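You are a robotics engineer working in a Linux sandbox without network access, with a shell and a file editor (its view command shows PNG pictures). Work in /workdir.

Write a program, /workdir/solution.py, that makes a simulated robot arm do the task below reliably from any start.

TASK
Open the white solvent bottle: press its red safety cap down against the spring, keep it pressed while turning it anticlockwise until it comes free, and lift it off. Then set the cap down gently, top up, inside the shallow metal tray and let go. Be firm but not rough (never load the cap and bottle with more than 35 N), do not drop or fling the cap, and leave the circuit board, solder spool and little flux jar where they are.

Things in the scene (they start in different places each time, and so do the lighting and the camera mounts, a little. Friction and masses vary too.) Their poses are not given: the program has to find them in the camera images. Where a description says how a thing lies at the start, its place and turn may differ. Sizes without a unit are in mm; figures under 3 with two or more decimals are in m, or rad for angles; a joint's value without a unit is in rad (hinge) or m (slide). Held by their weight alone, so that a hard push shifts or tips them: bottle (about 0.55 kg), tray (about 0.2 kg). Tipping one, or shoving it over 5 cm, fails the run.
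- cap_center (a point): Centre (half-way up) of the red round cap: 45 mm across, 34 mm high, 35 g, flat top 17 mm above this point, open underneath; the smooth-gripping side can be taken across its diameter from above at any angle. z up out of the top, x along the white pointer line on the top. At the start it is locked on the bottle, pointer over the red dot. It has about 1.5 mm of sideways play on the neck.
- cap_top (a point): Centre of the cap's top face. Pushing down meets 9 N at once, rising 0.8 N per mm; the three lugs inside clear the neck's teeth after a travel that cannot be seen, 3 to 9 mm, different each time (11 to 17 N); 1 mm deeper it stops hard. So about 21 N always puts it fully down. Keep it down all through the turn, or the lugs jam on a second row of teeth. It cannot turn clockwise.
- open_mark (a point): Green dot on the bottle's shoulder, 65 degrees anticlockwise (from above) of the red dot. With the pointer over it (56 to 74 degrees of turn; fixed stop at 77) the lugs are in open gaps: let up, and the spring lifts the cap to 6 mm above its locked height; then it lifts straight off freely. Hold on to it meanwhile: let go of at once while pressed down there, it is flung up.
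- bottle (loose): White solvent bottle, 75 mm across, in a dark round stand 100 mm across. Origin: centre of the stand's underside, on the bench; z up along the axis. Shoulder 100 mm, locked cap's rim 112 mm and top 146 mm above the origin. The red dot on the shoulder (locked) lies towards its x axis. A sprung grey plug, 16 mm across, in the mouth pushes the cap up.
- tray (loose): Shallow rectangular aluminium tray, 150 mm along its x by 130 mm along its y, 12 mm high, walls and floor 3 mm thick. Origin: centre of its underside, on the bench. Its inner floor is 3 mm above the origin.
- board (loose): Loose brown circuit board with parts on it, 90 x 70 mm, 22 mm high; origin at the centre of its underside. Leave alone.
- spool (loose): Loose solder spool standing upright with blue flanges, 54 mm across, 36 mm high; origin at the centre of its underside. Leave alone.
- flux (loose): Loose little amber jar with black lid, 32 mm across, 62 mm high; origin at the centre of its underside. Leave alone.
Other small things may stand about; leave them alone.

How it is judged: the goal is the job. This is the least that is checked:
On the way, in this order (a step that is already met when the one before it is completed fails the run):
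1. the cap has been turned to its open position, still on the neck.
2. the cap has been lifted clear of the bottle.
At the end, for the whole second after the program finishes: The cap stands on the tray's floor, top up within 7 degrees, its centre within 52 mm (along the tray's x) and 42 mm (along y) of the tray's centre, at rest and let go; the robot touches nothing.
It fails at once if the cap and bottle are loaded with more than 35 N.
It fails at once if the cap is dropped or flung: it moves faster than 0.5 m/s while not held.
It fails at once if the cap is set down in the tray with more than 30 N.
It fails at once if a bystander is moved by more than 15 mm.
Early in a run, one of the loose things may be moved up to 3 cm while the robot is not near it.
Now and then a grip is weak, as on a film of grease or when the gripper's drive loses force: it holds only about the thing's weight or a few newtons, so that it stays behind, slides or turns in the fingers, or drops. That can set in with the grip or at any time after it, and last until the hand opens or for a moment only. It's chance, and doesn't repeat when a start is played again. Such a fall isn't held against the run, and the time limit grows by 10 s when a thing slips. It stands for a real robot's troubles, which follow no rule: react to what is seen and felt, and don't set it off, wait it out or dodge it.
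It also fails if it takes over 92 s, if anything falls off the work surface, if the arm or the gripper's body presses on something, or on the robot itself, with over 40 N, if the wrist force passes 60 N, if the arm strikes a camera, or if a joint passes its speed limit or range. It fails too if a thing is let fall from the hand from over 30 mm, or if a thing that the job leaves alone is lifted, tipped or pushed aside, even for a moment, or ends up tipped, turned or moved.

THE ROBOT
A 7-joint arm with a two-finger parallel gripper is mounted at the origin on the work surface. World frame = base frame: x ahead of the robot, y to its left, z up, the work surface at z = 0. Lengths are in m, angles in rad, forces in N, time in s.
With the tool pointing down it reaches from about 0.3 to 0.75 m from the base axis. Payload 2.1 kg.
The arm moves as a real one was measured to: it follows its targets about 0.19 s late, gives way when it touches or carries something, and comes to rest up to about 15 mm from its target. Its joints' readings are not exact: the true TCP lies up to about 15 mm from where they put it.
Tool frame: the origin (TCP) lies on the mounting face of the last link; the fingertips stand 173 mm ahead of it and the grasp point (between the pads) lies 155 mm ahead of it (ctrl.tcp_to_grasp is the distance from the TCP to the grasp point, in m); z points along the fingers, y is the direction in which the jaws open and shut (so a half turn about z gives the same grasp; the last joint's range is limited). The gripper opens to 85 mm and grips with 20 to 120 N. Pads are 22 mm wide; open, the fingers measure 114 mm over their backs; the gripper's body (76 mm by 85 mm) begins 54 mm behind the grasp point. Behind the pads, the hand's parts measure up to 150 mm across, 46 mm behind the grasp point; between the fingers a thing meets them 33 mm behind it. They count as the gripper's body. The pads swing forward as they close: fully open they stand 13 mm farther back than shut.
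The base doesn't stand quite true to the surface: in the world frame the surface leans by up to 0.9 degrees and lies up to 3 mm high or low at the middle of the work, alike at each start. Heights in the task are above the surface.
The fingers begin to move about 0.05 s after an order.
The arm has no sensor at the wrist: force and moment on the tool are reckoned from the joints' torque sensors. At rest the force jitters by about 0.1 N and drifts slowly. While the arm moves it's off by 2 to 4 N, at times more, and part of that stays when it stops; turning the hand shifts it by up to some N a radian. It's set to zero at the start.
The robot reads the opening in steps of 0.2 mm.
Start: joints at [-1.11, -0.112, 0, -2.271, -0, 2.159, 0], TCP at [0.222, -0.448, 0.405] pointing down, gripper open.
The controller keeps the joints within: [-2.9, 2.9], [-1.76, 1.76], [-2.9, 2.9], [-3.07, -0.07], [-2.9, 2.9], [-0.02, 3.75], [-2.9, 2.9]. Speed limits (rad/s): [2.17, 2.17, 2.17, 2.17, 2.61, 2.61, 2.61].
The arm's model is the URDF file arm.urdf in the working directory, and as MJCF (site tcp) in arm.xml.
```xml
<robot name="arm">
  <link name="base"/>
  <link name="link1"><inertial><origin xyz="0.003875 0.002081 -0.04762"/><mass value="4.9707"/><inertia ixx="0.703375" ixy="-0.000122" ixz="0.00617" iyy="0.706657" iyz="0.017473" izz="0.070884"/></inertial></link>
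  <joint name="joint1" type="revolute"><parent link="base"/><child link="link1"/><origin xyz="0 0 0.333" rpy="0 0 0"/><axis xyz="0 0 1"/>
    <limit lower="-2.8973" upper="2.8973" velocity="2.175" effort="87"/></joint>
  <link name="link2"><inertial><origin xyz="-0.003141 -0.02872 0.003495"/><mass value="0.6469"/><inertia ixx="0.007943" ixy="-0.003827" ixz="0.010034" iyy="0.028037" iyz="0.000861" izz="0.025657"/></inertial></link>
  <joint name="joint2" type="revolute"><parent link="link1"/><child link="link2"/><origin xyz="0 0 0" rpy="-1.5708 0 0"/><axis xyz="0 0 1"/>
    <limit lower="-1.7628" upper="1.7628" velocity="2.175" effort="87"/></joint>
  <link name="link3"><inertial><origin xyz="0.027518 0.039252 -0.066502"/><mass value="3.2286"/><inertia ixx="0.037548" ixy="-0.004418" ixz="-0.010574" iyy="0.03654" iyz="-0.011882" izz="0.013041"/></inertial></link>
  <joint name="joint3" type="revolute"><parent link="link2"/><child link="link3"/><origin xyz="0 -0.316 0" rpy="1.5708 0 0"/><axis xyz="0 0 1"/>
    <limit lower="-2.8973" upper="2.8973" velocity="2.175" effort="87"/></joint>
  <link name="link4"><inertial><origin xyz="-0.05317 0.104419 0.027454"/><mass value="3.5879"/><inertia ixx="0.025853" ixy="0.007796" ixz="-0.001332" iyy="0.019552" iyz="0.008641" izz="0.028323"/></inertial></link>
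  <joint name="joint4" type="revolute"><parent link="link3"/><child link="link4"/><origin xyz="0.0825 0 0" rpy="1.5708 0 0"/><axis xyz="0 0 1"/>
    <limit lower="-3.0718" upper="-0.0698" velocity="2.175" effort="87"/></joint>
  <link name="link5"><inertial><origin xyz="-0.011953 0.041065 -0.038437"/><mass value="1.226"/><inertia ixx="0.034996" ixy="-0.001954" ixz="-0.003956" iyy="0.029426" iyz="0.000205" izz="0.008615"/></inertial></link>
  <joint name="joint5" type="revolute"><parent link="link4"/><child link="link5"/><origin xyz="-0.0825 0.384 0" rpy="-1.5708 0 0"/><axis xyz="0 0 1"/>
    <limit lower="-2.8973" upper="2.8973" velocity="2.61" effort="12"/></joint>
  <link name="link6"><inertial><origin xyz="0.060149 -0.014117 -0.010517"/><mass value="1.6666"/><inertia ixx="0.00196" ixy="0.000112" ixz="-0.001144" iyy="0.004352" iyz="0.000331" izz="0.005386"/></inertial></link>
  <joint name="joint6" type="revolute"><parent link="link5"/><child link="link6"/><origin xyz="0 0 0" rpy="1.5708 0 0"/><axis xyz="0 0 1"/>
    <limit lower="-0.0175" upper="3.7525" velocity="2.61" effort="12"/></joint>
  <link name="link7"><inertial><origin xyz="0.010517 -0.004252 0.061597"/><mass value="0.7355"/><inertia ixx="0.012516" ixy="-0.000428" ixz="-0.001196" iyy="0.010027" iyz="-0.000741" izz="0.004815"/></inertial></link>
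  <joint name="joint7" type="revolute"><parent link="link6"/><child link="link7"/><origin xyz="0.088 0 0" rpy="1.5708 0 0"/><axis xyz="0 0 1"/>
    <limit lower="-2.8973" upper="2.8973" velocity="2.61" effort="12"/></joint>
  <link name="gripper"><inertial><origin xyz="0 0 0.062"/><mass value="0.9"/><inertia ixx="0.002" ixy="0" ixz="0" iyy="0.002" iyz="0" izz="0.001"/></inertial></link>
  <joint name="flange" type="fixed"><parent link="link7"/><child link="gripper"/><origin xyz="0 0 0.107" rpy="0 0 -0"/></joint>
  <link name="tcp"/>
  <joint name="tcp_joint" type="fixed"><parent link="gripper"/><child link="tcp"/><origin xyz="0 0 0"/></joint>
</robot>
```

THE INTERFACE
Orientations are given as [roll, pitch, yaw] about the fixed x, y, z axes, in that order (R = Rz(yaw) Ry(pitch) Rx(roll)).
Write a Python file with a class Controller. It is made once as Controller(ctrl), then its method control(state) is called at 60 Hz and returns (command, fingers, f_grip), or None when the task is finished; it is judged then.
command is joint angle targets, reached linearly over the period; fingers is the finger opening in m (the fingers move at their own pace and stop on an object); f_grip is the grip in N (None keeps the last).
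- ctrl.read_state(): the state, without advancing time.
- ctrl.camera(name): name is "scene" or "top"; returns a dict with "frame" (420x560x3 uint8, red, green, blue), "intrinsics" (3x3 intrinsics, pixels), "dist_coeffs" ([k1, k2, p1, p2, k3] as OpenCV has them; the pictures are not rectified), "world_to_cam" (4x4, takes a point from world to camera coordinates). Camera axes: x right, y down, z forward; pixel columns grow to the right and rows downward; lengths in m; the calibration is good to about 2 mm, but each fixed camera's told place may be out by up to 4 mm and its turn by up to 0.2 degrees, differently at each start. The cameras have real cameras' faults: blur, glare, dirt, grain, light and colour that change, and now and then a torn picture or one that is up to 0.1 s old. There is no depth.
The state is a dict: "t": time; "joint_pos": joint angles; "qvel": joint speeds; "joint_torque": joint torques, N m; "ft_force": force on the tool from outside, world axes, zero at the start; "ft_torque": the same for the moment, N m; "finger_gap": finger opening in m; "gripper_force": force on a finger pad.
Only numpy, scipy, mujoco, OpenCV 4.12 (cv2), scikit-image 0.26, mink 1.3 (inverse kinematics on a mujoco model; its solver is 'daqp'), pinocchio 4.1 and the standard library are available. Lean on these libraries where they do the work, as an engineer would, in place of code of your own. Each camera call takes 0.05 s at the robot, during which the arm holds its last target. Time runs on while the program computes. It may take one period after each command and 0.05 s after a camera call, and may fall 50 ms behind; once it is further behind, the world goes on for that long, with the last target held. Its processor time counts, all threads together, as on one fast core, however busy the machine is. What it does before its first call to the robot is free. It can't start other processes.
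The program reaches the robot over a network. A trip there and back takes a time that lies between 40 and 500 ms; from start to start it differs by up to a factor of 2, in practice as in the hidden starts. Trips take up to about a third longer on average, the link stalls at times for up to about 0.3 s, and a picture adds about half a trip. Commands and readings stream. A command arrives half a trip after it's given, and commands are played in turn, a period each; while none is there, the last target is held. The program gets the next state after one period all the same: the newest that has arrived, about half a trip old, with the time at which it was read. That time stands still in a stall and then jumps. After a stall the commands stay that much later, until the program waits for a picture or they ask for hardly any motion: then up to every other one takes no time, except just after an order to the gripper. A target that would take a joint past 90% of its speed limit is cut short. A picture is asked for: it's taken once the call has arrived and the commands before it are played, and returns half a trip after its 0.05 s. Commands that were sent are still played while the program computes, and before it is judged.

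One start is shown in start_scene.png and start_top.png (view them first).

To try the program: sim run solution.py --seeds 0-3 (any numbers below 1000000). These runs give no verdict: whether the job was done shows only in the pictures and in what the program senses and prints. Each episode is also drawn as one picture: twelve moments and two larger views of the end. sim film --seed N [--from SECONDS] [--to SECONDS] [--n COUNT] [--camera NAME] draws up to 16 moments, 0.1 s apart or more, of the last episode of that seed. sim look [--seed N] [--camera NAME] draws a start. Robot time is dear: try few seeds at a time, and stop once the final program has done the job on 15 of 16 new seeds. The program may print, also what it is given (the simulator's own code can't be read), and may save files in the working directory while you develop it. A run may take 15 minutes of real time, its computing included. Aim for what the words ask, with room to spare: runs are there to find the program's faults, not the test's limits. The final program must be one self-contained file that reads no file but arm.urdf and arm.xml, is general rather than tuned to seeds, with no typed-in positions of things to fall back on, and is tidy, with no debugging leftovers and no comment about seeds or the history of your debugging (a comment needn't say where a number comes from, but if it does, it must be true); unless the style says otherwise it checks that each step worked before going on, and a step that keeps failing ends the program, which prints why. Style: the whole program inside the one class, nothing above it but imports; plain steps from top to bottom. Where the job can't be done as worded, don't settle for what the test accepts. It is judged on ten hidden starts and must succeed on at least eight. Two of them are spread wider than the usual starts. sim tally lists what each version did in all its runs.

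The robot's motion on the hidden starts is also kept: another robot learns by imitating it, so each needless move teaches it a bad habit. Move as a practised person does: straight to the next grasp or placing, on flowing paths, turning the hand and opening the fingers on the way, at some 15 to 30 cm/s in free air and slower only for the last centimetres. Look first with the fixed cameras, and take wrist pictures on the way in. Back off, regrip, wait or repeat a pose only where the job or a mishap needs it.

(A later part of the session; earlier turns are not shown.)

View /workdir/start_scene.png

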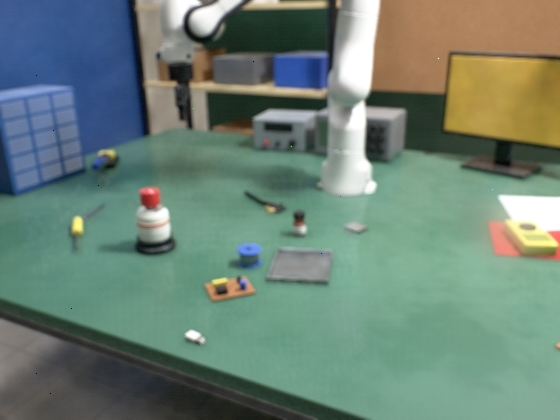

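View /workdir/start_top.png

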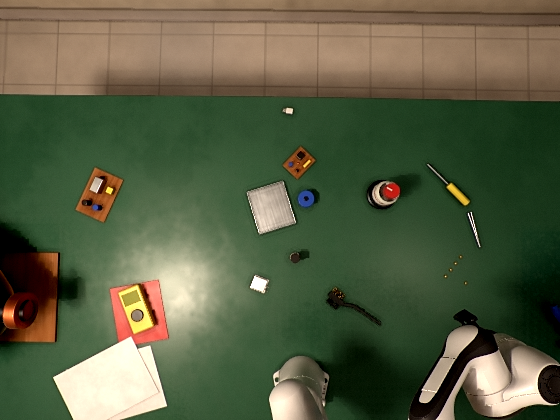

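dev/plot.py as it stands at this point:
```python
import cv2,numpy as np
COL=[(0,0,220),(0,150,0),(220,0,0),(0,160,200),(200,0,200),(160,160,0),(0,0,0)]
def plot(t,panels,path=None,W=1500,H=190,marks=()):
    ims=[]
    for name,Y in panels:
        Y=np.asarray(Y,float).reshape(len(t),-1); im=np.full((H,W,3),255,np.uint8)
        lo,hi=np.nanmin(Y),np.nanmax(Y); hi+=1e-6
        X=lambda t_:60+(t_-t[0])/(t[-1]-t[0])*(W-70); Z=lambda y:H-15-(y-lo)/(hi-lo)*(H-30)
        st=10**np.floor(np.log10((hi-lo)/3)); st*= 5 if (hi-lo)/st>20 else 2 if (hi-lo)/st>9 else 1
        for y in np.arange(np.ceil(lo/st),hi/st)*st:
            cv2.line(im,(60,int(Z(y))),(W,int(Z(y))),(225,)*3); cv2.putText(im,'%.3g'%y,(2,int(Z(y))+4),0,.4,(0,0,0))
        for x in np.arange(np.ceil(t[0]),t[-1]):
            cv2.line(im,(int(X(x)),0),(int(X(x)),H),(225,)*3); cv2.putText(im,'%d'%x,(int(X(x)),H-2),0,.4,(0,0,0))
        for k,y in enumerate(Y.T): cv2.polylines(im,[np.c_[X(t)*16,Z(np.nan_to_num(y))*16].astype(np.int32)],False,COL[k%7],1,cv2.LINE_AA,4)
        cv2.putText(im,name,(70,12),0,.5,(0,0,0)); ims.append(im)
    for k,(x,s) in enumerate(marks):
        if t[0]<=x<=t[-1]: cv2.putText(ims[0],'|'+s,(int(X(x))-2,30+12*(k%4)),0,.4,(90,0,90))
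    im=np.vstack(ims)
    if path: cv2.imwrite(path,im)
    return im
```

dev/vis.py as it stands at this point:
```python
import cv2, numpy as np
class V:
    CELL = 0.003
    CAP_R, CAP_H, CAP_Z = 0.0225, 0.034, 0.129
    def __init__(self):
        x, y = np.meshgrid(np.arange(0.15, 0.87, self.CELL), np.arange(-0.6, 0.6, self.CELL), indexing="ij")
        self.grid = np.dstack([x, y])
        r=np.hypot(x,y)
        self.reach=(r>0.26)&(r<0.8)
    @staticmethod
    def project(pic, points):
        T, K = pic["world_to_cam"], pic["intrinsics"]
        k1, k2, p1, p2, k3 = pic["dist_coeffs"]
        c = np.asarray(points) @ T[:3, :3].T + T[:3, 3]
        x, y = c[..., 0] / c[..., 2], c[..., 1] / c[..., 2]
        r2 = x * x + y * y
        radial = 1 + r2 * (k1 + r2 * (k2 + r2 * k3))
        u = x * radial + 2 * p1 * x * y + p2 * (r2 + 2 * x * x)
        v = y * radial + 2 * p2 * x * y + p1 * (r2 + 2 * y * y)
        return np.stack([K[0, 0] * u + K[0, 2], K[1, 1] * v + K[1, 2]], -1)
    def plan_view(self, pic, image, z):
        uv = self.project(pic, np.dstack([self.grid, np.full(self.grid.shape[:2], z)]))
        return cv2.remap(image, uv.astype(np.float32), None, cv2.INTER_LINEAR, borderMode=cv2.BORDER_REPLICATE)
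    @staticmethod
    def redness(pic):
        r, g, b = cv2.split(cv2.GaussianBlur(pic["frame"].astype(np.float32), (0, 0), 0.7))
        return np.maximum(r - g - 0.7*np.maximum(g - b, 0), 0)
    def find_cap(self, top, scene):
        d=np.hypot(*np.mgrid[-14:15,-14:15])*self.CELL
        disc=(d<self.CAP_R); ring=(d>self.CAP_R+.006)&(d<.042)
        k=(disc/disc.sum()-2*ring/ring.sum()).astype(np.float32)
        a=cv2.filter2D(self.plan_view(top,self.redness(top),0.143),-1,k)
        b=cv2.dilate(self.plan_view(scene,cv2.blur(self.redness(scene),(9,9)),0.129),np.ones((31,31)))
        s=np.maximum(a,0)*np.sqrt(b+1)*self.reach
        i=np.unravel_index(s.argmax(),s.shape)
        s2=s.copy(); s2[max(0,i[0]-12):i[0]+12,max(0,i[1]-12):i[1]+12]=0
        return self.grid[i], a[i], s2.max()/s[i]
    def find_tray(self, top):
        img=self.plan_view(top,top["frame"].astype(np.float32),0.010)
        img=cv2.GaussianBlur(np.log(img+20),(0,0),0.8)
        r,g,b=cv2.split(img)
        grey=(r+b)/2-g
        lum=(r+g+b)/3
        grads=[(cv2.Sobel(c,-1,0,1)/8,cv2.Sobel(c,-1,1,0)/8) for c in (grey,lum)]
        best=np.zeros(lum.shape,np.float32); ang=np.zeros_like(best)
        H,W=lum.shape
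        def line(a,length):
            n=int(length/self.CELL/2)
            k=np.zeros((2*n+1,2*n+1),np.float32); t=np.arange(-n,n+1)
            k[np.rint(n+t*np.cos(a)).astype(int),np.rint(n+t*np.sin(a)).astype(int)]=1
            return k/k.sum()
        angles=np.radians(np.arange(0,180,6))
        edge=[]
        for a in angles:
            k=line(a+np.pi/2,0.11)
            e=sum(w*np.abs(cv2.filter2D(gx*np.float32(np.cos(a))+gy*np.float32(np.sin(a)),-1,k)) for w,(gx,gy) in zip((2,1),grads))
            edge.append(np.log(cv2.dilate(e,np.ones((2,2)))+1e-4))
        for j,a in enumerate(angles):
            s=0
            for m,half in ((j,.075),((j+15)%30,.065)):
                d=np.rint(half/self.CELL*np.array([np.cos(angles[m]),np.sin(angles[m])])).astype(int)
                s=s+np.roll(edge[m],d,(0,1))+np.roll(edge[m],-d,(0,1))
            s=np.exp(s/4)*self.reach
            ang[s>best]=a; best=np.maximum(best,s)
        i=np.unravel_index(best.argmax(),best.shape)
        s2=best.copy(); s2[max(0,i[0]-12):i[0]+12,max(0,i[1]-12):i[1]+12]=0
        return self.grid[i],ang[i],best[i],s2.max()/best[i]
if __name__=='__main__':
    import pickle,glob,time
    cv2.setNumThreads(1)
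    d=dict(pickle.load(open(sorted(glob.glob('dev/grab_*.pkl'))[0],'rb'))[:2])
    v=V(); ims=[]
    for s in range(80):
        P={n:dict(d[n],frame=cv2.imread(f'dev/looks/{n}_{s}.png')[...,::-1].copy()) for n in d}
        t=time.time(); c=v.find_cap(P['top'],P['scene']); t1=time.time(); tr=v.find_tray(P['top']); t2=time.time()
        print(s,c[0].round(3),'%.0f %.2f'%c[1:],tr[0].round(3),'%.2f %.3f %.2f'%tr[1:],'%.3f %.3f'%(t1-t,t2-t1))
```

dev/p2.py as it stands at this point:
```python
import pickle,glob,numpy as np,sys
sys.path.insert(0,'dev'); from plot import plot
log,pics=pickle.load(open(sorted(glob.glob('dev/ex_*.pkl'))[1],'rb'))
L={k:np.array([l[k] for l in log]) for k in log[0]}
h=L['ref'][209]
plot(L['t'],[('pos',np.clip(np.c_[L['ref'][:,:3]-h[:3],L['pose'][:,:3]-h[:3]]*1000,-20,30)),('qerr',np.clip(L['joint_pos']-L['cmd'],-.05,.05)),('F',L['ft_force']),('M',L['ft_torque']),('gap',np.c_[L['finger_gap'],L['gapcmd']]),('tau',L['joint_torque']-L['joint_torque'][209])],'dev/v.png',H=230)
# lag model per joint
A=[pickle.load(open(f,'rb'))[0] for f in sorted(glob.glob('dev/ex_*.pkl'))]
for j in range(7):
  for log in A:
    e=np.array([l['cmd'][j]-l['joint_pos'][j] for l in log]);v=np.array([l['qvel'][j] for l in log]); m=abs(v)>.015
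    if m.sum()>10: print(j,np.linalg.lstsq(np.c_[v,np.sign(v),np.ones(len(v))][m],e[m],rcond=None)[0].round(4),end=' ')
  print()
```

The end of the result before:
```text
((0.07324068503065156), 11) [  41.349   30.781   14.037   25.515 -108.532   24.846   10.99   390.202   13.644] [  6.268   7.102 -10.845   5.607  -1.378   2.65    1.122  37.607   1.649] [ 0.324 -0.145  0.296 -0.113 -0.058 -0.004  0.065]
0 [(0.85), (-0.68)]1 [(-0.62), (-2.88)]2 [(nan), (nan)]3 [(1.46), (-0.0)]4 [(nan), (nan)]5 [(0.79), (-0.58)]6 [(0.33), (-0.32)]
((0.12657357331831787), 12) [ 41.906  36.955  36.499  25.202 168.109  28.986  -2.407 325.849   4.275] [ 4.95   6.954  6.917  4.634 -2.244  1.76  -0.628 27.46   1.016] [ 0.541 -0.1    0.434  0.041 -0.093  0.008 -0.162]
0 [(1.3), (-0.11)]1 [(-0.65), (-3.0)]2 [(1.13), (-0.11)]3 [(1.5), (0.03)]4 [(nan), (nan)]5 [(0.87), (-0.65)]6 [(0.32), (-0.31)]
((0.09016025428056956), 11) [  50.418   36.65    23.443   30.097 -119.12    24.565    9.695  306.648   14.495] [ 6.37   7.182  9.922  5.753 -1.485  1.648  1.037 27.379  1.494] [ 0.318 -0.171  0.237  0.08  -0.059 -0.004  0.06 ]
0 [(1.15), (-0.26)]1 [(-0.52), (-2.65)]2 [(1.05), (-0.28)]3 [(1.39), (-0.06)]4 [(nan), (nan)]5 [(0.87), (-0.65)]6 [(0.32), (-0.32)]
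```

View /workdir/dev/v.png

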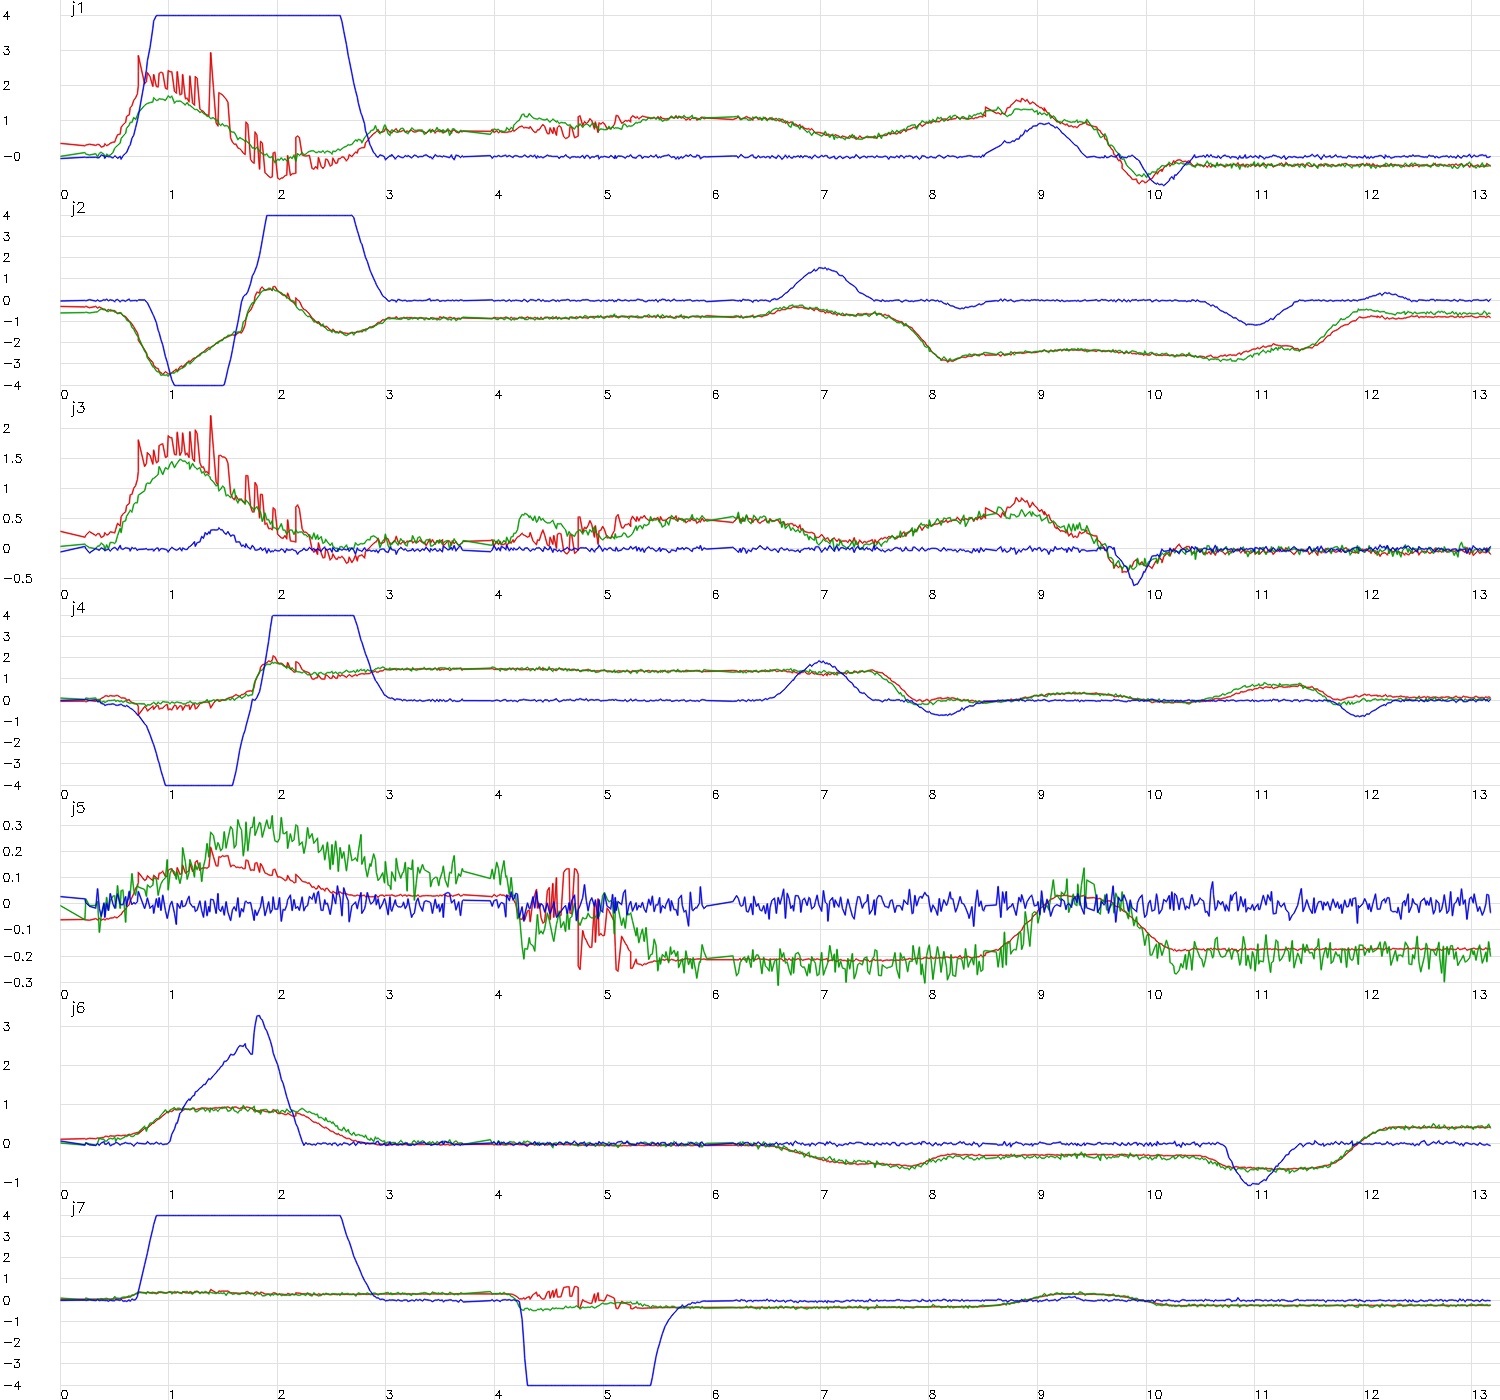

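```bash
cd /workdir; cat > solution.py <<'E'
from collections import deque

import cv2
import mink
import mujoco
import numpy as np
from scipy.spatial.transform import Rotation


class Controller:
    """Opens the push-and-turn cap of the solvent bottle and stands it in the tray.

    The steps are generators that yield one command a period. A pose is
    [x, y, z, yaw] of the grasp point, with the fingers pointing down.
    """

    DT = 1 / 60

    # The things.
    CAP_RADIUS, CAP_HEIGHT = 0.0225, 0.034
    LOCKED_Z = 0.129                # cap's centre above the bench
    TRAY_HALF = (0.075, 0.065)
    TRAY_FLOOR = 0.003

    # The job.
    OPEN = 0.085
    GRIP = 100.0
    GRASP_ABOVE_CENTRE = 0.004      # keeps the fingertips above the cap's rim
    HOVER = 0.058
    PRESS = 21.0
    TURN = np.radians(65)
    FAST, SLOW = 0.28, 0.03
    TURN_SPEED = 1.0

    # The arm's drive: springs and dampers on the joints and on the tool, and dry friction.
    JOINT_K = np.diag([40.0, 30, 50, 25, 35, 25, 10])
    JOINT_D = np.diag([4.0, 6, 5, 5, 3, 2, 1])
    TOOL_K = np.diag([400.0] * 3 + [15] * 3)
    TOOL_D = np.diag([37.0] * 3 + [2] * 3)
    FRICTION = np.array([0.72, 1.13, 0.65, 0.73, 0.7, 0.75, 0.32])
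    DELAY = 11                      # periods from a command to the reading that shows it

    CELL = 0.004                    # grid of the plan views

    def __init__(self, ctrl):
        cv2.setNumThreads(1)
        self.ctrl = ctrl
        model = mujoco.MjModel.from_xml_path("arm.xml")
        self.planned = mink.Configuration(model)
        self.measured = mink.Configuration(model)
        self.tool_task = mink.FrameTask("tcp", "site", position_cost=1.0, orientation_cost=1.0)
        self.elbow_task = mink.PostureTask(model, cost=[0, 0, 0.02, 0, 0, 0, 0])
        self.elbow_task.set_target(np.zeros(7))
        self.trim = np.zeros(7)     # learnt steady error of the drive, N m
        self.trimming = True
        self.push = 0.0             # downward force asked of the arm
        self.fingers = self.OPEN
        self.forces = deque(maxlen=8)
        self.grid = np.dstack(np.meshgrid(np.arange(0.12, 0.9, self.CELL),
                                          np.arange(-0.6, 0.6, self.CELL), indexing="ij"))
        radius = np.linalg.norm(self.grid, axis=2)
        self.in_reach = (radius > 0.26) & (radius < 0.8)
        self.steps = self.job()

    def control(self, state):
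        self.sense(state)
        return next(self.steps, None)

    # ---------------------------------------------------------------- the job

    def job(self):
        self.start_plan()
        top, scene = self.ctrl.camera("top"), self.ctrl.camera("scene")
        cap = self.find_cap(top, scene)
        tray, tray_score = self.find_tray(top, self.in_reach)
        print(cap, tray, tray_score)
        seen, score = self.match_cap(scene, cap)
        sight = self.camera_place(scene) - cap
        yaw = np.arctan2(sight[1], sight[0]) - np.pi / 2
        hover = np.r_[cap + [0, 0, self.HOVER], yaw]
        yield from self.glide([(hover + [0, 0, 0.03, 0], self.FAST), (hover, 0.15)], 0.6)
        yield from self.hold(0.2)
        now = self.ctrl.camera("scene")
        self.sense(self.ctrl.read_state())
        hand, hand_score = self.match_hand(now, scene)
        seen_now, score_now = self.match_cap(now, cap)
        across = np.array([np.cos(yaw), np.sin(yaw), 0])
        moved = self.shift_along(now, cap, seen_now - seen, np.eye(3)[:2])
        error = self.shift_along(now, cap, seen - hand, [across, [0, 0, 1]])
        print(seen, score, hand, hand_score, score_now, moved, error)
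        self.ctrl.camera("top")
        grasp = np.r_[cap + moved + error + [0, 0, self.GRASP_ABOVE_CENTRE], yaw]
        yield from self.glide([(grasp + [0, 0, 0.04, 0], 0.1), (grasp, 0.1)], 0.4)
        yield from self.hold(0.2)
        self.ctrl.camera("scene")
        self.trimming = False
        self.fingers = 0.0
        yield from self.hold(0.8)
        self.ctrl.camera("scene")
        rest = self.force[2]
        start = self.pose.copy()
        self.goal[:3] = start[:3]
        for u in np.linspace(0, 1, 50):
            self.push = self.PRESS * u
            yield self.command(start + [0, 0, -0.007 * u ** 2, 0])
        yield from self.hold(0.6)
        yield from self.glide([(self.goal + [0, 0, 0, self.TURN], 1)], 0.4)
        yield from self.hold(0.3)
        self.ctrl.camera("scene")
        low = self.goal.copy()
        for u in np.linspace(0, 1, 50):
            self.push = self.PRESS * (1 - u)
            yield self.command(low + [0, 0, 0.014 * u, 0])
        clear = self.goal + [0, 0, 0.055, 0]
        yield from self.glide([(clear, 0.08)], 0.4)
        self.ctrl.camera("scene")
        self.trimming = True
        down = np.r_[tray + error[:2], start[2] - self.LOCKED_Z + self.CAP_HEIGHT / 2 + self.TRAY_FLOOR, clear[3]]
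        yield from self.glide([(down + [0, 0, 0.12, 0], self.FAST), (down + [0, 0, 0.015, 0], 0.2)], 0.6)
        self.trimming = False
        yield from self.glide([(down - [0, 0, 0.012, 0], self.SLOW)], 0.2)
        yield from self.hold(0.3)
        self.ctrl.camera("scene")
        self.fingers = 0.07
        self.goal[2] = self.pose[2]
        yield from self.hold(0.5)
        yield from self.glide([(self.goal + [0, 0, 0.07, 0], 0.2)], 0.4)
        yield from self.hold(0.2)
        self.ctrl.camera("scene")

    # ---------------------------------------------------------------- moving

    def sense(self, state):
        self.state = state
        self.measured.update(state["joint_pos"])
        self.tool = self.measured.get_transform_frame_to_world("tcp", "site").as_matrix()
        self.pose = np.r_[self.tool[:3, 3] + self.ctrl.tcp_to_grasp * self.tool[:3, 2],
                          np.arctan2(self.tool[1, 0], self.tool[0, 0])]
        self.forces.append(np.r_[state["ft_force"], state["ft_torque"][2]])
        self.force = np.mean(self.forces, axis=0)

    def start_plan(self):
        q = self.state["joint_pos"]
        self.planned.update(q)
        self.goal = self.pose.copy()
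        self.sent = deque([q] * self.DELAY, maxlen=self.DELAY)

    def command(self, pose):
        """The command that takes the hand to a pose and makes it push down with self.push."""
        self.goal = np.array(pose)
        turn = mink.SO3.from_rpy_radians(np.pi, 0.0, pose[3])
        tcp = pose[:3] + [0, 0, self.ctrl.tcp_to_grasp]
        self.tool_task.set_target(mink.SE3.from_rotation_and_translation(turn, tcp))
        step = mink.solve_ik(self.planned, [self.tool_task, self.elbow_task], 1.0, "daqp", damping=1e-6)
        self.planned.integrate_inplace(step, 1.0)
        q, speed = self.planned.q, step / self.DT
        behind = self.sent[0] - self.state["joint_pos"]
        self.sent.append(q)

        jac = np.zeros((6, 7))
        mujoco.mj_jacSite(self.planned.model, self.planned.data, jac[:3], jac[3:], 0)
        stiffness = self.JOINT_K + jac.T @ self.TOOL_K @ jac
        damping = self.JOINT_D + jac.T @ self.TOOL_D @ jac
        if self.trimming:
            calm = 1 / (1 + (np.linalg.norm(speed) / 0.25) ** 2)
            self.trim += 2.0 * calm * self.DT * stiffness @ behind
        torque = damping @ speed + self.trim - jac[2] * self.push
        torque += 0.8 * self.FRICTION * np.tanh(speed / 0.01 + self.trimming * behind / 0.004)
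        return q + np.linalg.solve(stiffness, torque), self.fingers, self.GRIP

    def hold(self, seconds):
        for _ in range(round(seconds / self.DT)):
            yield self.command(self.goal)

    def path(self, legs, blend):
        """Poses, one a period, along legs of (pose, speed), smoothed over blend seconds."""
        poses = [self.goal]
        for end, speed in legs:
            change = end - poses[-1]
            seconds = max(np.linalg.norm(change[:3]) / speed, abs(change[3]) / self.TURN_SPEED)
            poses.extend(np.linspace(poses[-1], end, int(seconds / self.DT) + 2)[1:])
        window = np.hanning(round(blend / self.DT) + 2)[1:-1]
        padded = np.pad(poses, ((len(window) - 2, len(window) - 1), (0, 0)), mode="edge")
        return np.transpose([np.convolve(axis, window / window.sum(), "valid") for axis in padded.T])

    def glide(self, legs, blend):
        for pose in self.path(legs, blend):
            yield self.command(pose)

    # ---------------------------------------------------------------- seeing

    @staticmethod
    def project(picture, points):
        to_cam, k = picture["world_to_cam"], picture["intrinsics"]
        k1, k2, p1, p2, k3 = picture["dist_coeffs"]
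        cam = np.asarray(points) @ to_cam[:3, :3].T + to_cam[:3, 3]
        x, y = cam[..., 0] / cam[..., 2], cam[..., 1] / cam[..., 2]
        r2 = x * x + y * y
        radial = 1 + r2 * (k1 + r2 * (k2 + r2 * k3))
        u = x * radial + 2 * p1 * x * y + p2 * (r2 + 2 * x * x)
        v = y * radial + 2 * p2 * x * y + p1 * (r2 + 2 * y * y)
        return np.stack([k[0, 0] * u + k[0, 2], k[1, 1] * v + k[1, 2]], axis=-1)

    @staticmethod
    def camera_place(picture):
        return np.linalg.inv(picture["world_to_cam"])[:3, 3]

    def shift_along(self, picture, point, pixels, axes):
        """The move along two axes that shifts a point's image by so many pixels."""
        axes, shift = np.asarray(axes), np.zeros(3)
        wanted = self.project(picture, point) + pixels
        for _ in range(2):
            here = self.project(picture, point + shift)
            slope = (self.project(picture, point + shift + 0.001 * axes) - here) / 0.001
            shift = shift + np.linalg.solve(slope.T, wanted - here) @ axes
        return shift

    def plan_view(self, picture, image, height):
        """The image resampled on the grid, as if all in it lay at this height."""
        pixels = self.project(picture, np.dstack([self.grid, np.full(self.in_reach.shape, height)]))
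        return cv2.remap(image, pixels.astype(np.float32), None, cv2.INTER_LINEAR,
                         borderMode=cv2.BORDER_REPLICATE)

    @staticmethod
    def redness(picture):
        r, g, b = cv2.split(cv2.GaussianBlur(picture["frame"].astype(np.float32), (0, 0), 0.7))
        return np.maximum(r - g - 0.7 * np.maximum(g - b, 0), 0)

    def match(self, picture, image, solids, margins, search):
        """Pixel shift at which the outline of some convex solids best fits the image, and the fit."""
        zoom = 4
        outlines = [self.project(picture, corners) for corners in solids]
        low = np.floor(np.vstack(outlines).min(axis=0)) - margins[0]
        size = (np.ceil(np.vstack(outlines).max(axis=0)) + margins[1] - low).astype(int)
        template = np.zeros(size[::-1] * zoom, np.float32)
        for outline in outlines:
            hull = cv2.convexHull(np.rint((outline - low) * zoom).astype(np.int32))
            cv2.fillConvexPoly(template, hull, 1.0)
        template = cv2.GaussianBlur(template, (0, 0), zoom, borderType=cv2.BORDER_REPLICATE)
        window = cv2.warpAffine(image, np.c_[np.eye(2) * zoom, (search - low) * zoom],
                                tuple((size + 2 * search) * zoom), flags=cv2.INTER_CUBIC)
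        _, fit, _, at = cv2.minMaxLoc(cv2.matchTemplate(window, template, cv2.TM_CCOEFF_NORMED))
        return np.array(at) / zoom - search, fit

    def match_cap(self, picture, centre, search=22):
        angles = np.linspace(0, 2 * np.pi, 24, endpoint=False)
        rims = [[self.CAP_RADIUS * np.cos(a), self.CAP_RADIUS * np.sin(a), side * self.CAP_HEIGHT / 2]
                for a in angles for side in (-1, 1)]
        red = cv2.morphologyEx(self.redness(picture), cv2.MORPH_CLOSE, np.ones((5, 5)))
        return self.match(picture, red, [centre + rims], (4, 4), search)

    def match_hand(self, picture, background):
        """Where the open black fingers show, compared with where the joints put them."""
        now, before = (cv2.GaussianBlur(p["frame"].mean(axis=2, dtype=np.float32), (0, 0), 0.7) + 5
                       for p in (picture, background))
        dark = -np.minimum(now / before, 1.2)
        # Pad and finger link as (half width, inner face, outer face, from, to) in the tool frame.
        boxes = [(0.011, 0.0425, 0.050, 0.122, 0.160), (0.0135, 0.040, 0.062, 0.075, 0.122)]
        solids = [np.array([[x, side * y, z] for x in (-half, half) for y in (inner, outer) for z in ends])
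                  @ self.tool[:3, :3].T + self.tool[:3, 3]
                  for half, inner, outer, *ends in boxes for side in (-1, 1)]
        return self.match(picture, dark, solids, ((5, -18), (5, 5)), 12)

    def find_cap(self, top, scene):
        """The cap's centre: a red disc from above that is also red from the side."""
        distance = np.hypot(*np.mgrid[-11:12, -11:12]) * self.CELL
        disc, ring = distance < self.CAP_RADIUS, (distance > 0.029) & (distance < 0.042)
        above = cv2.filter2D(self.plan_view(top, self.redness(top), self.LOCKED_Z + self.CAP_HEIGHT / 2),
                             -1, disc / disc.sum() - 2 * ring / ring.sum())
        beside = self.plan_view(scene, cv2.blur(self.redness(scene), (9, 9)), self.LOCKED_Z)
        score = above * np.sqrt(cv2.dilate(beside, np.ones((21, 21))) + 1) * self.in_reach
        centre = np.r_[self.grid.reshape(-1, 2)[score.argmax()], self.LOCKED_Z]
        pixels, fit = self.match_cap(top, centre, 5)
        return centre + self.shift_along(top, centre, pixels, np.eye(3)[:2])

    def find_tray(self, picture, region):
        """The tray's centre and its score: four straight edges around a colourless inside."""
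        view = self.plan_view(picture, picture["frame"].astype(np.float32), 0.010)
        r, g, b = cv2.split(np.log(cv2.GaussianBlur(view, (0, 0), 0.7) + 20))
        slopes = [(cv2.Sobel(c, -1, 0, 1) / 8, cv2.Sobel(c, -1, 1, 0) / 8) for c in (r + b - 2 * g, (r + g + b) / 3)]
        normals = [np.float32([np.cos(a), np.sin(a)]) for a in np.radians(np.arange(0, 180, 10))]
        edges = []
        for nx, ny in normals:
            line = np.zeros((25, 25), np.float32)
            cv2.line(line, (round(12 + 12 * nx), round(12 - 12 * ny)), (round(12 - 12 * nx), round(12 + 12 * ny)), 1.0)
            edge = sum(np.abs(cv2.filter2D(dx * nx + dy * ny, -1, line / line.sum())) for dx, dy in slopes)
            edges.append(cv2.dilate(edge, np.ones((3, 3))))
        score = np.zeros_like(g)
        for turn in range(len(normals)):
            sides = 1.0
            for k, half in zip((turn, turn - len(normals) // 2), self.TRAY_HALF):
                cells = np.rint(half / self.CELL * normals[k]).astype(int)
                sides = sides * np.roll(edges[k], cells, (0, 1)) * np.roll(edges[k], -cells, (0, 1))
            score = np.maximum(score, sides)
        colour = cv2.blur(np.abs(r - g) + np.abs(b - g), (23, 23))
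        score = score ** 0.25 * np.exp(-2 * colour) * region
        self.dbg = score
        return self.grid.reshape(-1, 2)[score.argmax()], score.max()
E
cat > dev/wrap.py <<'E'


_Base = Controller
class Controller(_Base):
    def __init__(s, ctrl):
        s._log=[]; s._pics=[]; outer=s
        class P:
            tcp_to_grasp=ctrl.tcp_to_grasp
            read_state=staticmethod(ctrl.read_state)
            def camera(self,n):
                p=ctrl.camera(n); outer._pics.append((n,p,ctrl.read_state(),len(outer._log))); return p
        super().__init__(P())
        import time; s._id=int(time.time()*1000)%10**8
        print('LOG',s._id)
    def _dump(s):
        import pickle; pickle.dump((s._log,s._pics),open(f'/workdir/dev/logs/{s._id}.pkl','wb'))
    def control(s,st):
        try: r=super().control(st)
        except BaseException: s._dump(); raise
        if r is None: s._dump(); return r
        g=s.steps; names=[]
        while g is not None: names.append(g.gi_code.co_name); g=g.gi_yieldfrom
        s._log.append(dict(st,goal=s.goal.copy(),pose=s.pose.copy(),cmd=r[0].copy(),plan=s.planned.q,fingers=r[1],push=s.push,trim=s.trim.copy(),tilt=s.tool[:2,2].copy(),step='/'.join(names[1:])))
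        return r
E
mkdir -p dev/logs
cat > dev/run.sh <<'E'
#!/bin/bash
cd /workdir; cat ${2:-solution.py} dev/wrap.py > dev/logged.py; sim run dev/logged.py --seeds $1 | tee dev/last.txt
awk '/^seed [0-9]+:/{s=$2; sub(":","",s)} /LOG/{print $2, s}' dev/last.txt | while read a b; do mv dev/logs/$a.pkl dev/logs/s$b.pkl; done
E
chmod +x dev/run.sh
cat > dev/tvis.py <<'E'
import sys,pickle,glob,time,cv2,numpy as np
sys.path.insert(0,'.'); from solution import Controller
class C: tcp_to_grasp=.1547
v=Controller(C()); d=dict(pickle.load(open(sorted(glob.glob('dev/grab_*.pkl'))[0],'rb'))[:2]); ims=[]; R=[]
for s in range(80):
    P={n:dict(d[n],frame=cv2.imread(f'dev/looks/{n}_{s}.png')[...,::-1].copy()) for n in d}
    t=time.time(); c=v.find_cap(P['top'],P['scene']); t1=time.time(); tr,sc=v.find_tray(P['top'],v.in_reach); t2=time.time()
    s2=(v.dbg*(np.linalg.norm(v.grid-tr,axis=2)>.05)).max()/sc
    R.append((s,sc,s2,t1-t,t2-t1,v.match_cap(P['top'],c,3)[1]))
R=np.array(R); np.set_printoptions(precision=3,suppress=True); print(R[np.argsort(-R[:,2])[:8]]); print(R.min(0),R.max(0))
E
python dev/tvis.py
python - <<'E'
import sys,pickle,glob,numpy as np
sys.path.insert(0,'.'); from solution import Controller
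class C: tcp_to_grasp=.1547
v=Controller(C())
for f in sorted(glob.glob('dev/ex_*.pkl')):
    log,pics=pickle.load(open(f,'rb')); v.sense(pics[1][1]); c=v.find_cap(pics[0][0]['top'],pics[0][0]['scene'])
    print(c,v.match_hand(pics[1][0]['scene'],pics[0][0]['scene']),[v.match_cap(p[0]['scene'],c) for p in pics])
E
```

```text
[[25.     0.42   0.557  0.027  0.173  0.976]
 [50.     0.531  0.557  0.028  0.172  0.984]
 [73.     0.367  0.492  0.027  0.171  0.951]
 [52.     0.39   0.482  0.027  0.174  0.975]
 [78.     0.246  0.464  0.023  0.158  0.977]
 [27.     0.376  0.461  0.029  0.176  0.984]
 [76.     0.32   0.445  0.025  0.159  0.98 ]
 [39.     0.257  0.441  0.029  0.172  0.939]]
[0.    0.246 0.119 0.021 0.13  0.939] [79.     0.673  0.557  0.037  0.184  0.99 ]
[ 0.53024275 -0.27440424  0.129     ] (array([2.75, 1.75]), 0.9739646911621094) [(array([-3.25, -1.5 ]), 0.9176893830299377), (array([-3.25, -1.5 ]), 0.9191642999649048), (array([-3.25, -1.25]), 0.9201931953430176), (array([-3.25, -1.25]), 0.9181394577026367)]
[0.62304402 0.20559532 0.129     ] (array([4.  , 2.75]), 0.8889045119285583) [(array([2.25, 1.25]), 0.8809652328491211), (array([2.75, 0.5 ]), 0.9198834300041199), (array([2.75, 0.5 ]), 0.9190962314605713), (array([2.75, 0.5 ]), 0.9199349284172058)]
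[0.54298222 0.07421452 0.129     ] (array([ 4.  , -2.75]), 0.9076798558235168) [(array([ 0.5 , -4.25]), 0.9082160592079163), (array([ 0.5 , -3.75]), 0.914374828338623), (array([ 0.75, -3.75]), 0.9178280830383301), (array([ 0.75, -4.  ]), 0.9105448722839355)]
```

```bash
cd /workdir; dev/run.sh 1
cat > dev/show.py <<'E'
import pickle,numpy as np,sys,cv2
sys.path.insert(0,'dev'); sys.path.insert(0,'.'); from plot import plot
from solution import Controller as C
log,pics=pickle.load(open(f'dev/logs/s{sys.argv[1]}.pkl','rb'))
L={k:np.array([l[k] for l in log]) for k in log[0]}
t0,t1=(float(sys.argv[2]),float(sys.argv[3])) if len(sys.argv)>2 else (2,99)
err=L['pose']-np.vstack([L['goal'][:1]]*11+[L['goal'][:-11]])
m=(L['t']>t0)&(L['t']<t1); err=err[m]; L={k:v[m] for k,v in L.items()}
marks=[(L['t'][i],L['step'][i]) for i in range(1,len(err)) if L['step'][i]!=L['step'][i-1]]
g=np.argmax(L['gripper_force']>5); z0=L['pose'][g,2]
a=plot(L['t'],[('z-z0 goal,meas',np.clip(np.c_[L['goal'][:,2],L['pose'][:,2]]-z0,-.03,.04)*1000),('err xyz',np.clip(err[:,:3]*1000,-12,12)),('F, push',np.c_[L['ft_force'],L['push']]),('M',L['ft_torque']),('yaw/10, tilt deg',np.degrees(np.c_[L['pose'][:,3]/10,L['tilt']])),('gap, gripF',np.c_[L['finger_gap']*1000,L['gripper_force']])],H=190,marks=marks)
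ims=[]
for n,p,st,i in pics:
    if n!='scene' or i==0 or not t0<st['t']<t1: continue
    u=C.project(p,log[min(i,len(log)-1)]['pose'][:3]-[0,0,.02])
    im=cv2.resize(cv2.getRectSubPix(p['frame'][...,::-1].copy(),(71,111),(float(u[0]),float(u[1]))),(214,333),interpolation=cv2.INTER_CUBIC); cv2.putText(im,'%.1f'%st['t'],(2,14),0,.5,(0,255,255)); ims.append(im)
b=np.zeros((333,1500,3),np.uint8)
if ims: r=np.hstack(ims[:7]); b[:,:r.shape[1]]=r
cv2.imwrite(f'dev/v{sys.argv[1]}.png',np.vstack([a,b]))
E
python dev/show.py 1
```

View /workdir/dev/v1.png

```text
seed 1: stopped at 14.29 s: the force at the wrist passed 60 N (14.29 s, 0.12 s of it while the program computed)
  peaks (forces smoothed over 0.04 s; joint_speed as a share of its limit): {'wrist_N': 61.26, 'joint_speed': 0.39}
  printed:
    LOG 17126515
    [ 0.53024275 -0.27440424  0.129     ] [0.612 0.26 ] 0.29412383
    [-3.25 -1.5 ] 0.9176893830299377 [2.75 2.25] 0.9611046314239502 0.9235398769378662 [-0.00167952 -0.00137061  0.        ] [ 0.00889318 -0.01041284  0.01053881]
seed 1 drawn, picture: /workdir/pics/film_6_1.png
1 run
mv: cannot stat 'dev/logs/17126515.pkl': No such file or directory
Traceback (most recent call last):
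  File "/workdir/dev/show.py", line 4, in <module>
    log,pics=pickle.load(open(f'dev/logs/s{sys.argv[1]}.pkl','rb'))
                         ~~~~^^^^^^^^^^^^^^^^^^^^^^^^^^^^^^^^^^^^^
FileNotFoundError: [Errno 2] No such file or directory: 'dev/logs/s1.pkl'
```

```text
The path /workdir/dev/v1.png does not exist. Please provide a valid path.
```

View /workdir/pics/film_6_1.png

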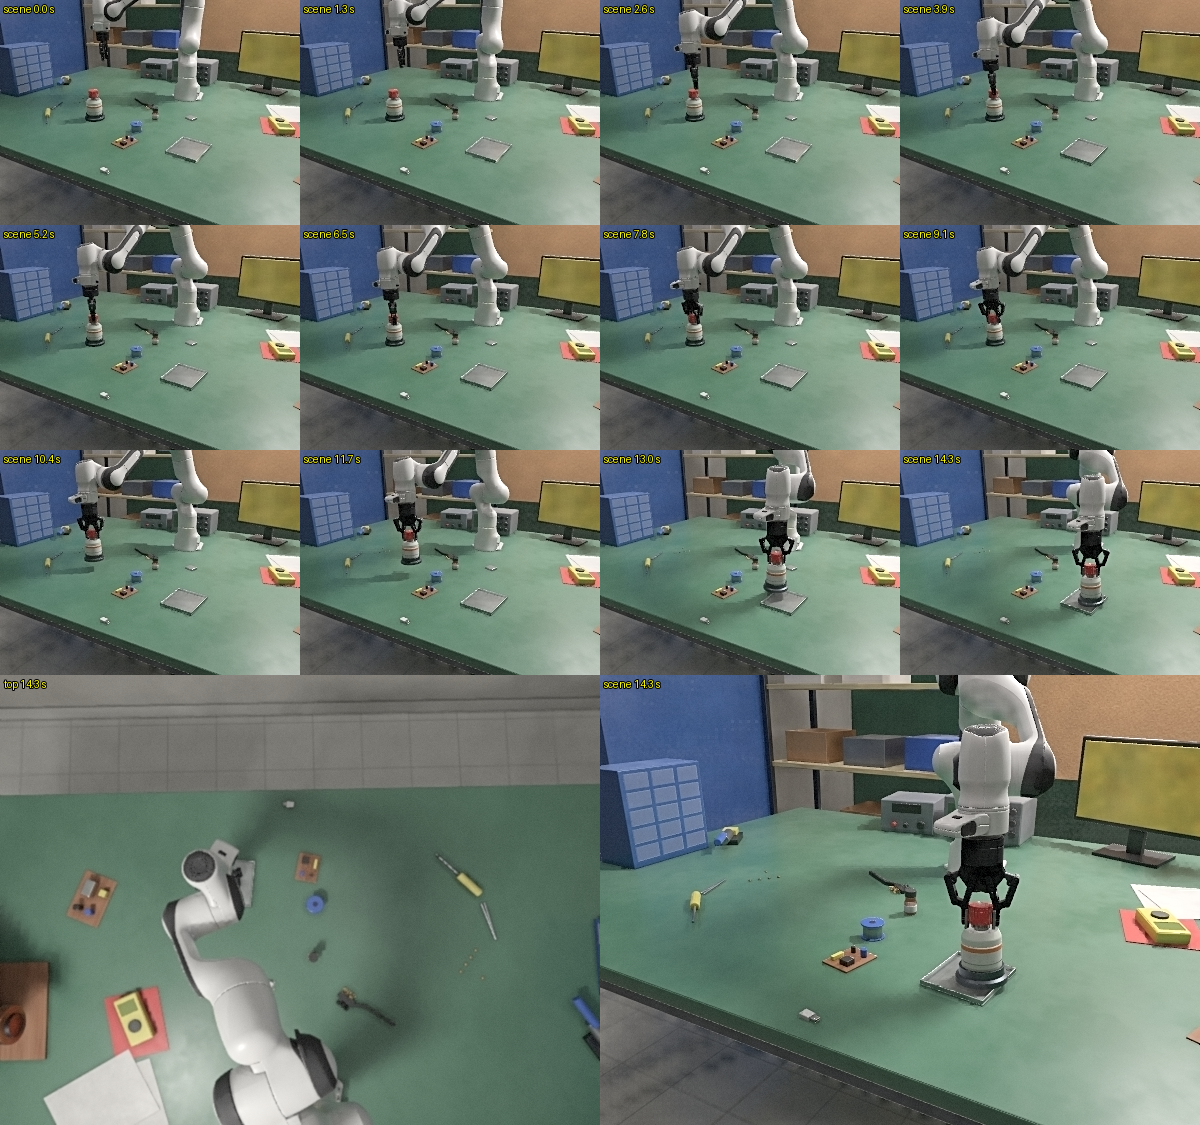

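```bash
cd /workdir; python - <<'E'
s=open('dev/wrap.py').read()
s=s.replace("""        import pickle; pickle.dump((s._log,s._pics),open(f'/workdir/dev/logs/{s._id}.pkl','wb'))""",
"""        import pickle
        with open(f'/workdir/dev/logs/{s._id}.pkl','ab') as f: pickle.dump((s._log[s._a:],s._pics[s._b:]),f)
        s._a,s._b=len(s._log),len(s._pics)""").replace("s._log=[];","s._a=s._b=0; s._log=[];").replace("""[1:])))
""","""[1:])))
        if len(s._log)%6==0: s._dump()
""")
open('dev/wrap.py','w').write(s)
open('dev/load.py','w').write('''import pickle
def load(s):
    log,pics=[],[]
    with open(f'/workdir/dev/logs/s{s}.pkl','rb') as f:
        while True:
            try: a,b=pickle.load(f)
            except Exception: return log,pics
            log+=a; pics+=b
''')
s=open('dev/show.py').read().replace("log,pics=pickle.load(open(f'dev/logs/s{sys.argv[1]}.pkl','rb'))","from load import load; log,pics=load(sys.argv[1])")
open('dev/show.py','w').write(s)
s=open('solution.py').read().replace("""        self.trimming = True
        down""","""        if self.force[2] - rest < -3:
            return
        self.trimming = True
        down""").replace("[0, 0, 0.055, 0]","[0, 0, 0.04, 0]")
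open('solution.py','w').write(s)
E
dev/run.sh 1; python dev/show.py 1
```

View /workdir/dev/v1.png

```text
seed 1: ran (18.18 s, 0.1 s of it while the program computed)
  peaks (forces smoothed over 0.04 s; joint_speed as a share of its limit): {'wrist_N': 22.21, 'joint_speed': 0.39}
  printed:
    LOG 17209817
    [ 0.53024275 -0.27440424  0.129     ] [0.612 0.26 ] 0.29412383
    [-3.25 -1.5 ] 0.9176893830299377 [2.75 2.25] 0.9600067138671875 0.9227806329727173 [-0.00167952 -0.00137061  0.        ] [ 0.00889318 -0.01041284  0.01053881]
seed 1 drawn, picture: /workdir/pics/film_7_1.png
1 run
```

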